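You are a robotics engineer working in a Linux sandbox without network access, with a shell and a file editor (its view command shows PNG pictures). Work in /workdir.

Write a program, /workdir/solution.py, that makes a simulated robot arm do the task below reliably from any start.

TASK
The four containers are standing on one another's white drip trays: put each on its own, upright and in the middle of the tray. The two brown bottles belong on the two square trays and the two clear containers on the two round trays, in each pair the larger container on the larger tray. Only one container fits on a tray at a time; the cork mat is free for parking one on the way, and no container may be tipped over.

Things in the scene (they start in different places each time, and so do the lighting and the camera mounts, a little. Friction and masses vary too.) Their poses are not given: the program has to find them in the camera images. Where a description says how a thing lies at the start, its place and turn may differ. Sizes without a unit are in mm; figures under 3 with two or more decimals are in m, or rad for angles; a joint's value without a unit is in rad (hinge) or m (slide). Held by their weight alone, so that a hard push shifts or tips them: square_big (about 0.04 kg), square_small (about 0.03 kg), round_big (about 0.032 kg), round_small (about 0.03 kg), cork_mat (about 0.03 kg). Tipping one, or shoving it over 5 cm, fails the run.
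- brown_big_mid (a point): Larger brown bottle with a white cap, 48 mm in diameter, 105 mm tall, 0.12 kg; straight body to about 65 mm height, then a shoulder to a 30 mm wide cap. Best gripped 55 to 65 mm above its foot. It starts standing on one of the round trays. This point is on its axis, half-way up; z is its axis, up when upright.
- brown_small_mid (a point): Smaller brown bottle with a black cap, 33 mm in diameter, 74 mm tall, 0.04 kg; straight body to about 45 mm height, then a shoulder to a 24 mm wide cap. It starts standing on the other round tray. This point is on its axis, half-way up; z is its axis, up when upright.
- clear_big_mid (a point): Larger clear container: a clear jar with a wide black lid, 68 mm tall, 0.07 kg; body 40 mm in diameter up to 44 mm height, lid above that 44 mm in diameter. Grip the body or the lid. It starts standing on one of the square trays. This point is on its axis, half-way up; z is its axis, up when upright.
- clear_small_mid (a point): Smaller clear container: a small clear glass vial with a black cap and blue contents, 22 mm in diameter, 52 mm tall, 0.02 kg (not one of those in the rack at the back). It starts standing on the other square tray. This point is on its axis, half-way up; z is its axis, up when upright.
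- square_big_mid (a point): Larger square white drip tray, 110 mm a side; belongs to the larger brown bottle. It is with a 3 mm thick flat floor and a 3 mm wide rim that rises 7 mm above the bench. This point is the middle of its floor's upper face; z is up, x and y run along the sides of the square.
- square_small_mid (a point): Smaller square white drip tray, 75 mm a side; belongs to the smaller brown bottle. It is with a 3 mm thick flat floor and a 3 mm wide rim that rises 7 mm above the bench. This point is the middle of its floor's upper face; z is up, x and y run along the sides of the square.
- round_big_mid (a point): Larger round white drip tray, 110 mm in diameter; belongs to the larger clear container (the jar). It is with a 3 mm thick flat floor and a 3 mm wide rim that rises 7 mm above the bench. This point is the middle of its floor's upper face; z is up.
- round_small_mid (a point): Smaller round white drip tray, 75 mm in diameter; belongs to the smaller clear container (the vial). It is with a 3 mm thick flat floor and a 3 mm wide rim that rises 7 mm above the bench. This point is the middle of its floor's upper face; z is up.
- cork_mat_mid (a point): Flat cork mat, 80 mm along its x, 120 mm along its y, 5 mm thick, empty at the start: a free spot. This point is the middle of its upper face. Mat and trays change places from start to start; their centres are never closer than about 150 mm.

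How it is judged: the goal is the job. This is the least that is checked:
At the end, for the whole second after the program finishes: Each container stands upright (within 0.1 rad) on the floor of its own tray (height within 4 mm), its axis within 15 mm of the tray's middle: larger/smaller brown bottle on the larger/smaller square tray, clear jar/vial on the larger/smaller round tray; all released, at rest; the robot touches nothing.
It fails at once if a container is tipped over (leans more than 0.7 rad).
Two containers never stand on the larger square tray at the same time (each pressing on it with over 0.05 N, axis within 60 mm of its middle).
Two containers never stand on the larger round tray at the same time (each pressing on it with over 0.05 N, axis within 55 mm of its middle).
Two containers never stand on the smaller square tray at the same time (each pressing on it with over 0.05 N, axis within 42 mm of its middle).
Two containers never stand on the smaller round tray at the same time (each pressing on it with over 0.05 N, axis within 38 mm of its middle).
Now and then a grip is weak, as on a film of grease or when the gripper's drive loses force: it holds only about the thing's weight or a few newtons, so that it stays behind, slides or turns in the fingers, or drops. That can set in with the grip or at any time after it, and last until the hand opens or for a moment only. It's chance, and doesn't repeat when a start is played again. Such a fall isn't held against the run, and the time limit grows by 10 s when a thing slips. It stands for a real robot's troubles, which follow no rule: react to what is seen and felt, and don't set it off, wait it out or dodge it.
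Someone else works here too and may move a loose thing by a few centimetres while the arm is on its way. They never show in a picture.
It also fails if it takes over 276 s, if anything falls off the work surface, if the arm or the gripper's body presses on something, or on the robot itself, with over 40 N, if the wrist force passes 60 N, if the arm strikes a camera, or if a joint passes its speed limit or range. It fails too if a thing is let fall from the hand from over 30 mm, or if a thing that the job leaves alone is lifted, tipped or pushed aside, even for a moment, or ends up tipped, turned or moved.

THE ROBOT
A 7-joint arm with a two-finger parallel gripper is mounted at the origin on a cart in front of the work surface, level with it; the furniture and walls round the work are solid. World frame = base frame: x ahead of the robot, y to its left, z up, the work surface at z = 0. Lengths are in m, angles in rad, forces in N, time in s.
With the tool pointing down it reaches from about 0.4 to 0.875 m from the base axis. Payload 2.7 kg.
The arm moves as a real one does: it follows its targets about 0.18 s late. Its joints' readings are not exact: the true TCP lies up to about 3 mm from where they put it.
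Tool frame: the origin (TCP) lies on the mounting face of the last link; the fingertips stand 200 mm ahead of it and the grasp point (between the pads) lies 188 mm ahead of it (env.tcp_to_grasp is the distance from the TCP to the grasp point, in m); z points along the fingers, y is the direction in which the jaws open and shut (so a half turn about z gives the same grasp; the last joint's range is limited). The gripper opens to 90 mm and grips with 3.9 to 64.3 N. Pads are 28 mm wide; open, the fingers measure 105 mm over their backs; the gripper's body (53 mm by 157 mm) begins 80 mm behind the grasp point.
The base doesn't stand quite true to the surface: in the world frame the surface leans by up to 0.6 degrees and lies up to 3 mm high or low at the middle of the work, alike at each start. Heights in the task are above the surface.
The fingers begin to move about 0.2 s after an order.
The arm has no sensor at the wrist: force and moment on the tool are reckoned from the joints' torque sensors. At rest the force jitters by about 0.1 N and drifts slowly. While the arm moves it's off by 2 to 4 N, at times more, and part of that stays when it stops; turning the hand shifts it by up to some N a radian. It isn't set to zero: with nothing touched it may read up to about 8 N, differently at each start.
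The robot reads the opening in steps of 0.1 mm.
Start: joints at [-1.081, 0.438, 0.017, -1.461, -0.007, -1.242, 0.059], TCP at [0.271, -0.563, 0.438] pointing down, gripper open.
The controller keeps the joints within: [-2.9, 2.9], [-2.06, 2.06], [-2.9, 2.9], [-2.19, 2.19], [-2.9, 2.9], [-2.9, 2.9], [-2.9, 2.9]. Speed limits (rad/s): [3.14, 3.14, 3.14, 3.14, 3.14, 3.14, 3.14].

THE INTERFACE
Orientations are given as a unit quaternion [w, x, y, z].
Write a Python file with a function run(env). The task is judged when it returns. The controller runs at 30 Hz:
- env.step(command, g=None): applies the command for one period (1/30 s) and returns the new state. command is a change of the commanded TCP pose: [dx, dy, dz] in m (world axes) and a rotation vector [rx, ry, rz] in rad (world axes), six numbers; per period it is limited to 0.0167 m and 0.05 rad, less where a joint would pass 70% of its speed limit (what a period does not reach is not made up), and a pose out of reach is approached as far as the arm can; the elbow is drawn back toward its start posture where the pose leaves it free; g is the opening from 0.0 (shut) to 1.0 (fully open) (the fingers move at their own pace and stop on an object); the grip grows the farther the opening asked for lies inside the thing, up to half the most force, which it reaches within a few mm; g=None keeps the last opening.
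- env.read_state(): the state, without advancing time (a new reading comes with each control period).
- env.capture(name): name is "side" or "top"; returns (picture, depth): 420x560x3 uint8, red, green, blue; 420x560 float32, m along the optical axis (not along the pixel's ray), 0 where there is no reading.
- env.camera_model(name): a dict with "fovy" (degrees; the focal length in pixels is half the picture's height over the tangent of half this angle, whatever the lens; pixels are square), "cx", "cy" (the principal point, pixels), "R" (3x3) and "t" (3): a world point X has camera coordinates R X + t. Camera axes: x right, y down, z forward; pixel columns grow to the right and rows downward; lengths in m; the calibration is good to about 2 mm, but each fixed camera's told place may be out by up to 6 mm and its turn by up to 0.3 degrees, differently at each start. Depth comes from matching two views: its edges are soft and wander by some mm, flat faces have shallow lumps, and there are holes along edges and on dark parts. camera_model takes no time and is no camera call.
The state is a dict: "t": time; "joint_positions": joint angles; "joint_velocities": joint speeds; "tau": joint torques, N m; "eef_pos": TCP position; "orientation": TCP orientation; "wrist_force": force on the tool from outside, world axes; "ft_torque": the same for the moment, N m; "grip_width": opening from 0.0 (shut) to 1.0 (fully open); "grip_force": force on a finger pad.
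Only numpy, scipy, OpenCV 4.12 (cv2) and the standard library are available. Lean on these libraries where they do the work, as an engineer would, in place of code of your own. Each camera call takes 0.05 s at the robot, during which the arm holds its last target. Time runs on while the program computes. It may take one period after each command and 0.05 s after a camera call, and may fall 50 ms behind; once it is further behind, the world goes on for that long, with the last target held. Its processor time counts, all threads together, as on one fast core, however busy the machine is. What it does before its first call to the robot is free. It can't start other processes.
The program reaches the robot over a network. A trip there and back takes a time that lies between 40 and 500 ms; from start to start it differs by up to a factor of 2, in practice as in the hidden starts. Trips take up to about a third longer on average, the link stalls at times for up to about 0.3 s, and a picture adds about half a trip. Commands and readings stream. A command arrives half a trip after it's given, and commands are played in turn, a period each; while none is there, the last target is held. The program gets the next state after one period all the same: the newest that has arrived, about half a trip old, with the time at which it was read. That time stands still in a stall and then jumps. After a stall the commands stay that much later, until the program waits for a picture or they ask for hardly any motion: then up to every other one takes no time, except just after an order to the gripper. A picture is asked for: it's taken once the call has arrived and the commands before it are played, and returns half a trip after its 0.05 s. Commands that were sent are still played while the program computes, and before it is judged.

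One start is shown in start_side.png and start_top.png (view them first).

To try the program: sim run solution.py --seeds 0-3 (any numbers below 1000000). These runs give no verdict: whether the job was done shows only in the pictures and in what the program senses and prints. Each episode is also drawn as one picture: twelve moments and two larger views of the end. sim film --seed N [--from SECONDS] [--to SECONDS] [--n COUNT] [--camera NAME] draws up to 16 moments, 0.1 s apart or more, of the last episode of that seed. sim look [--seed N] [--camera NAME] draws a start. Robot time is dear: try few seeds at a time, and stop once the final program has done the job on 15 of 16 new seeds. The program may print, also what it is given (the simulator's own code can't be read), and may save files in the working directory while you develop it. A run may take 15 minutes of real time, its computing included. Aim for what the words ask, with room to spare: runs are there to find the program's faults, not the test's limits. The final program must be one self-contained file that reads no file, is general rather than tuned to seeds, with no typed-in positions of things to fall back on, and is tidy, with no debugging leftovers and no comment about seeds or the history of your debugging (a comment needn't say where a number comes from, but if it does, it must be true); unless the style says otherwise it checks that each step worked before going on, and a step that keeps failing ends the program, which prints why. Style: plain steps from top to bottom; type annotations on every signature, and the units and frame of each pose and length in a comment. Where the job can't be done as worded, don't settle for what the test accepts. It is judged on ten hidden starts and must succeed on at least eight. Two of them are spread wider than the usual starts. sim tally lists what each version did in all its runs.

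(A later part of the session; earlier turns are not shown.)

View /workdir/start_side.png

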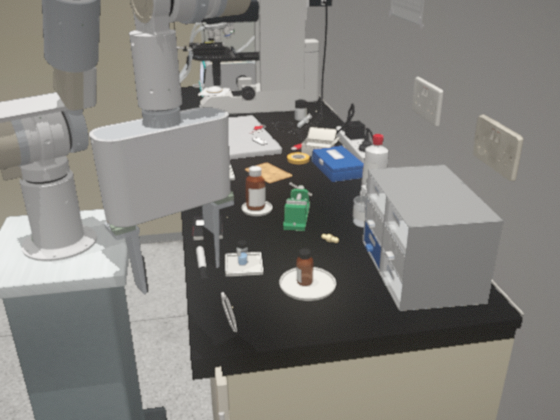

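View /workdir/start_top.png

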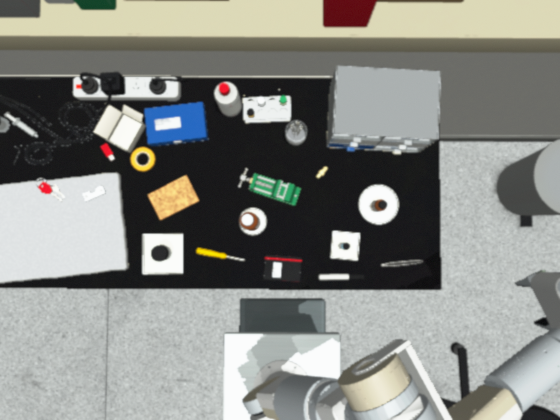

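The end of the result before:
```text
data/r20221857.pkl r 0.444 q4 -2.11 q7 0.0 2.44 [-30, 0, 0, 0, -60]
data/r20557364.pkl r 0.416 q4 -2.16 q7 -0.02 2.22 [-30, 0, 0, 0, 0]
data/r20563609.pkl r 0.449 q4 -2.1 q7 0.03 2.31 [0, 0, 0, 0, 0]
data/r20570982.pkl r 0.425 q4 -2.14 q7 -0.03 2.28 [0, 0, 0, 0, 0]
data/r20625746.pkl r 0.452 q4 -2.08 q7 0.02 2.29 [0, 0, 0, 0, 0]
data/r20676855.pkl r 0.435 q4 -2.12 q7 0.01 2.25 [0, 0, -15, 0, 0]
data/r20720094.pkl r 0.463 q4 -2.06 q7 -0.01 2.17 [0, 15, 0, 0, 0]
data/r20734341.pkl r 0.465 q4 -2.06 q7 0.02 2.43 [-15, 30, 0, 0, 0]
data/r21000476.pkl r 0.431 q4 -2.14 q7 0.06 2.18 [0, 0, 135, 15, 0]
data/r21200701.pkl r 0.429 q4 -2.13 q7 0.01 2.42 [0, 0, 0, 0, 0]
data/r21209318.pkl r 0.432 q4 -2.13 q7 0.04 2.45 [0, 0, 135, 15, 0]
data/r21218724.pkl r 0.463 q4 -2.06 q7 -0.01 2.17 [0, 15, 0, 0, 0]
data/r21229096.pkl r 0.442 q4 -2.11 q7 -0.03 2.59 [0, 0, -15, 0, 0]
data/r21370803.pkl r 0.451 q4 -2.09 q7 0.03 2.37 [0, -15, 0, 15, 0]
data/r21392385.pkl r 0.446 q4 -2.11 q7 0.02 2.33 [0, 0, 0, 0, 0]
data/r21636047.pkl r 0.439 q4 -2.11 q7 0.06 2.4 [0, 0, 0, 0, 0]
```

```bash
cd /workdir; sim run solution.py --seeds 200-207
```

```text
seed 200: ran (155.5 s, 3.92 s of it while the program computed)
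  peaks (forces smoothed over 0.04 s; joint_speed as a share of its limit): {'wrist_N': 17.14, 'joint_speed': 0.39}
  printed:
    camera corrected by [-2.4 -5.9] mm
    the jar is on the cork mat
    the larger bottle is on the larger square tray
    the jar is on the larger round tray
    the smaller bottle is on the cork mat
    the vial is on the smaller round tray
    the smaller bottle is on the smaller square tray
    done; off centre by (mm): jar 4.7, larger bottle 3.0, smaller bottle 3.4, vial 4.5
seed 201: ran (152.81 s, 3.45 s of it while the program computed)
  peaks (forces smoothed over 0.04 s; joint_speed as a share of its limit): {'wrist_N': 21.24, 'joint_speed': 0.39}
  printed:
    camera corrected by [0.4 0.9] mm
    the jar is on the cork mat
    the larger bottle is on the larger square tray
    the vial is on the smaller round tray
    the smaller bottle is on the smaller square tray
    the jar is on the larger round tray
    done; off centre by (mm): jar 1.5, larger bottle 3.0, smaller bottle 2.1, vial 4.2
seed 202: ran (171.82 s, 4.5 s of it while the program computed)
  peaks (forces smoothed over 0.04 s; joint_speed as a share of its limit): {'wrist_N': 20.63, 'joint_speed': 0.39}
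  printed:
    camera corrected by [ 3.8 -3.8] mm
    weak grip on the jar: gripping again
    the cork mat seems to have moved: looking again
    the jar is on the cork mat
    the larger bottle is on the larger square tray
    the jar is on the larger round tray
    the smaller bottle is on the cork mat
    the vial is on the smaller round tray
    the smaller bottle is on the smaller square tray
    done; off centre by (mm): jar 4.5, larger bottle 4.5, smaller bottle 5.4, vial 7.5
seed 203: ran (202.82 s, 4.24 s of it while the program computed)
  peaks (forces smoothed over 0.04 s; joint_speed as a share of its limit): {'wrist_N': 21.4, 'joint_speed': 0.39}
  printed:
    camera corrected by [-0.9  4.2] mm
    the jar is on the cork mat
    the smaller bottle is on the smaller square tray
    the jar is on the larger round tray
    the larger bottle is slipping: putting it back
    the larger bottle was not felt to land
    the larger bottle is on the cork mat
    the vial is on the smaller round tray
    the larger bottle is on the larger square tray
    done; off centre by (mm): jar 0.0, larger bottle 4.2, smaller bottle 1.5, vial 3.0
seed 204: ran (179.87 s, 4.07 s of it while the program computed)
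  peaks (forces smoothed over 0.04 s; joint_speed as a share of its limit): {'wrist_N': 22.13, 'joint_speed': 0.39}
  printed:
    camera corrected by [ 4.5 -5.4] mm
    the jar is on the cork mat
    weak grip on the larger bottle: gripping again
    the larger bottle is on the larger square tray
    the vial is on the smaller round tray
    the smaller bottle is slipping: putting it back
    the smaller bottle is on the smaller square tray
    the jar is on the larger round tray
    done; off centre by (mm): jar 3.4, larger bottle 4.2, smaller bottle 1.5, vial 1.5
seed 205: ran (161.77 s, 3.74 s of it while the program computed)
  peaks (forces smoothed over 0.04 s; joint_speed as a share of its limit): {'wrist_N': 21.44, 'joint_speed': 0.47}
  printed:
    camera corrected by [-0.7 -1.4] mm
    the jar is on the cork mat
    the larger bottle is on the larger square tray
    the vial seems to have moved: looking again
    the vial is on the smaller round tray
    the smaller bottle is on the smaller square tray
    the jar is on the larger round tray
    done; off centre by (mm): jar 4.2, larger bottle 6.2, smaller bottle 1.5, vial 3.4
seed 206: ran (171.0 s, 3.88 s of it while the program computed)
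  peaks (forces smoothed over 0.04 s; joint_speed as a share of its limit): {'wrist_N': 20.84, 'joint_speed': 0.39}
  printed:
    camera corrected by [-0.6 -3.8] mm
    the jar is on the cork mat
    the smaller bottle is on the smaller square tray
    the jar is on the larger round tray
    the larger bottle is on the cork mat
    the vial is on the smaller round tray
    the larger bottle is on the larger square tray
    done; off centre by (mm): jar 3.0, larger bottle 1.5, smaller bottle 1.5, vial 1.5
seed 207: ran (136.49 s, 3.61 s of it while the program computed)
  peaks (forces smoothed over 0.04 s; joint_speed as a share of its limit): {'wrist_N': 19.42, 'joint_speed': 0.39}
  printed:
    camera corrected by [-2.9 -3.7] mm
    the jar is on the cork mat
    the larger bottle is on the larger square tray
    the vial is on the smaller round tray
    the smaller bottle is on the smaller square tray
    weak grip on the jar: gripping again
    the jar is on the larger round tray
    done; off centre by (mm): jar 3.0, larger bottle 2.1, smaller bottle 2.1, vial 3.4
seed 200 drawn, picture: /workdir/pics/film_40_200.png
seed 201 drawn, picture: /workdir/pics/film_40_201.png
seed 202 drawn, picture: /workdir/pics/film_40_202.png
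seed 203 drawn, picture: /workdir/pics/film_40_203.png
seed 204 drawn, picture: /workdir/pics/film_40_204.png
seed 205 drawn, picture: /workdir/pics/film_40_205.png
seed 206 drawn, picture: /workdir/pics/film_40_206.png
seed 207 drawn, picture: /workdir/pics/film_40_207.png
8 run
```

```bash
cd /workdir; sim run solution.py --seeds 208-215; python3 -c "
import cv2,numpy as np,glob
for n,(a,b) in dict(m=(200,208),d=(208,216)).items():
  r=[]
  for s in range(a,b):
    im=cv2.imread(glob.glob(f'pics/film_*_{s}.png')[0])[675:];t=np.hstack([im[80:330,100:480],im[170:420,790:1150]]);t=cv2.convertScaleAbs(cv2.resize(t,None,fx=1.3,fy=1.3),alpha=1.2);cv2.putText(t,str(s),(5,25),0,.9,(0,255,255),2);r.append(t)
  cv2.imwrite(n+'.png',np.vstack([np.hstack(r[i:i+2]) for i in range(0,8,2)]))"; sim tally
```

View /workdir/m.png

View /workdir/d.png

```text
seed 208: ran (176.87 s, 4.13 s of it while the program computed)
  peaks (forces smoothed over 0.04 s; joint_speed as a share of its limit): {'wrist_N': 18.72, 'joint_speed': 0.44}
  printed:
    camera corrected by [ 0.6 -1.7] mm
    the jar is on the cork mat
    the smaller bottle is on the smaller square tray
    the jar is on the larger round tray
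    the larger bottle is on the cork mat
    the vial is on the smaller round tray
    the larger bottle is on the larger square tray
    done; off centre by (mm): jar 3.4, larger bottle 3.4, smaller bottle 3.0, vial 3.4
seed 209: ran (154.8 s, 3.71 s of it while the program computed)
  peaks (forces smoothed over 0.04 s; joint_speed as a share of its limit): {'wrist_N': 22.51, 'joint_speed': 0.39}
  printed:
    camera corrected by [-1.4 -7.9] mm
    the jar is on the cork mat
    the larger bottle is on the larger square tray
    the vial is on the smaller round tray
    the smaller bottle is on the smaller square tray
    the jar is on the larger round tray
    done; off centre by (mm): jar 1.5, larger bottle 3.4, smaller bottle 2.1, vial 3.0
seed 210: ran (136.05 s, 3.64 s of it while the program computed)
  peaks (forces smoothed over 0.04 s; joint_speed as a share of its limit): {'wrist_N': 20.06, 'joint_speed': 0.44}
  printed:
    camera corrected by [ -0.1 -10.7] mm
    the cork mat seems to have moved: looking again
    the jar is on the cork mat
    the smaller bottle is on the smaller square tray
    the vial is on the smaller round tray
    the larger bottle is on the larger square tray
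    the jar is on the larger round tray
    done; off centre by (mm): jar 2.1, larger bottle 3.4, smaller bottle 0.0, vial 3.4
seed 211: ran (202.32 s, 3.89 s of it while the program computed)
  peaks (forces smoothed over 0.04 s; joint_speed as a share of its limit): {'wrist_N': 23.75, 'joint_speed': 0.47}
  printed:
    camera corrected by [-1.6 -4.6] mm
    the jar is on the cork mat
    the smaller bottle is on the smaller square tray
    the jar is on the larger round tray
    the larger bottle is on the cork mat
    the vial is on the smaller round tray
    the larger bottle is on the larger square tray
    done; off centre by (mm): jar 4.2, larger bottle 1.5, smaller bottle 1.5, vial 1.5
seed 212: ran (80.69 s, 2.48 s of it while the program computed)
  peaks (forces smoothed over 0.04 s; joint_speed as a share of its limit): {'wrist_N': 22.05, 'joint_speed': 0.39}
  printed:
    camera corrected by [ 2.3 -3. ] mm
    the larger bottle is on the cork mat
    the vial is on the smaller round tray
    the larger bottle is on the larger square tray
    stopped: neither a tray nor the mat is free
seed 213: ran (156.93 s, 3.66 s of it while the program computed)
  peaks (forces smoothed over 0.04 s; joint_speed as a share of its limit): {'wrist_N': 19.72, 'joint_speed': 0.41}
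  printed:
    camera corrected by [-0.9 -0.7] mm
    the jar is on the cork mat
    the larger bottle is on the larger square tray
    weak grip on the jar: gripping again
    weak grip on the jar: gripping again
    the jar is on the larger round tray
    the smaller bottle is on the cork mat
    the vial is on the smaller round tray
    the smaller bottle is on the smaller square tray
    done; off centre by (mm): jar 4.2, larger bottle 6.2, smaller bottle 1.5, vial 0.0
seed 214: ran (147.62 s, 3.75 s of it while the program computed)
  peaks (forces smoothed over 0.04 s; joint_speed as a share of its limit): {'wrist_N': 16.54, 'joint_speed': 0.42}
  printed:
    camera corrected by [-1.6 -4.5] mm
    the jar is on the cork mat
    the smaller bottle is on the smaller square tray
    the vial is on the smaller round tray
    the larger bottle is on the larger square tray
    the jar is on the larger round tray
    done; off centre by (mm): jar 3.4, larger bottle 3.4, smaller bottle 6.2, vial 1.5
seed 215: ran (212.32 s, 4.28 s of it while the program computed)
  peaks (forces smoothed over 0.04 s; joint_speed as a share of its limit): {'wrist_N': 23.94, 'joint_speed': 0.39}
  printed:
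    camera corrected by [-0.6  0.4] mm
    the jar is on the cork mat
    the smaller bottle is slipping: putting it back
    weak grip on the smaller bottle: gripping again
    the smaller bottle is slipping: putting it back
    the smaller bottle was not felt to land
    the smaller bottle is on the smaller square tray
    the vial is on the smaller round tray
    the larger bottle is on the larger square tray
    the jar is on the larger round tray
    done; off centre by (mm): jar 2.1, larger bottle 5.4, smaller bottle 1.5, vial 3.0
seed 208 drawn, picture: /workdir/pics/film_48_208.png
seed 209 drawn, picture: /workdir/pics/film_48_209.png
seed 210 drawn, picture: /workdir/pics/film_48_210.png
seed 211 drawn, picture: /workdir/pics/film_48_211.png
seed 212 drawn, picture: /workdir/pics/film_48_212.png
seed 213 drawn, picture: /workdir/pics/film_48_213.png
seed 214 drawn, picture: /workdir/pics/film_48_214.png
seed 215 drawn, picture: /workdir/pics/film_48_215.png
8 run
version 1, grab.py: 2 runs, on seeds 0-1; peak wrist force 0 N, highest fall 0 mm, largest shift of a thing to be left alone 0 mm
version 2, ex.py: 1 runs, on seeds 2; peak wrist force 1 N, highest fall 0 mm, largest shift of a thing to be left alone 0 mm
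version 3, dev.py: 3 runs, on seeds 0-2; peak wrist force 50 N, highest fall 0 mm, largest shift of a thing to be left alone 0 mm
version 4, dev.py: 4 runs, on seeds 3-6; peak wrist force 61 N, highest fall 0 mm, largest shift of a thing to be left alone 0 mm
version 5, dev.py: 1 runs, on seeds 3; peak wrist force 8 N, highest fall 0 mm, largest shift of a thing to be left alone 0 mm
version 6, dev.py: 1 runs, on seeds 4; peak wrist force 27 N, highest fall 0 mm, largest shift of a thing to be left alone 0 mm
version 7, dev.py: 4 runs, on seeds 5-8; peak wrist force 28 N, highest fall 0 mm, largest shift of a thing to be left alone 0 mm
version 8, dev.py: 8 runs, on seeds 9-16; peak wrist force 60 N, highest fall 0 mm, largest shift of a thing to be left alone 0 mm
version 9, dev.py: 1 runs, on seeds 10; peak wrist force 20 N, highest fall 0 mm, largest shift of a thing to be left alone 0 mm
version 10, dev.py: 6 runs, on seeds 10,15,17-20; peak wrist force 22 N, highest fall 0 mm, largest shift of a thing to be left alone 0 mm
version 11, dev.py: 1 runs, on seeds 3; peak wrist force 21 N, highest fall 0 mm, largest shift of a thing to be left alone 0 mm
version 12, solution.py as it stands: 16 runs, on seeds 200-215; peak wrist force 24 N, highest fall 0 mm, largest shift of a thing to be left alone 0 mm
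```

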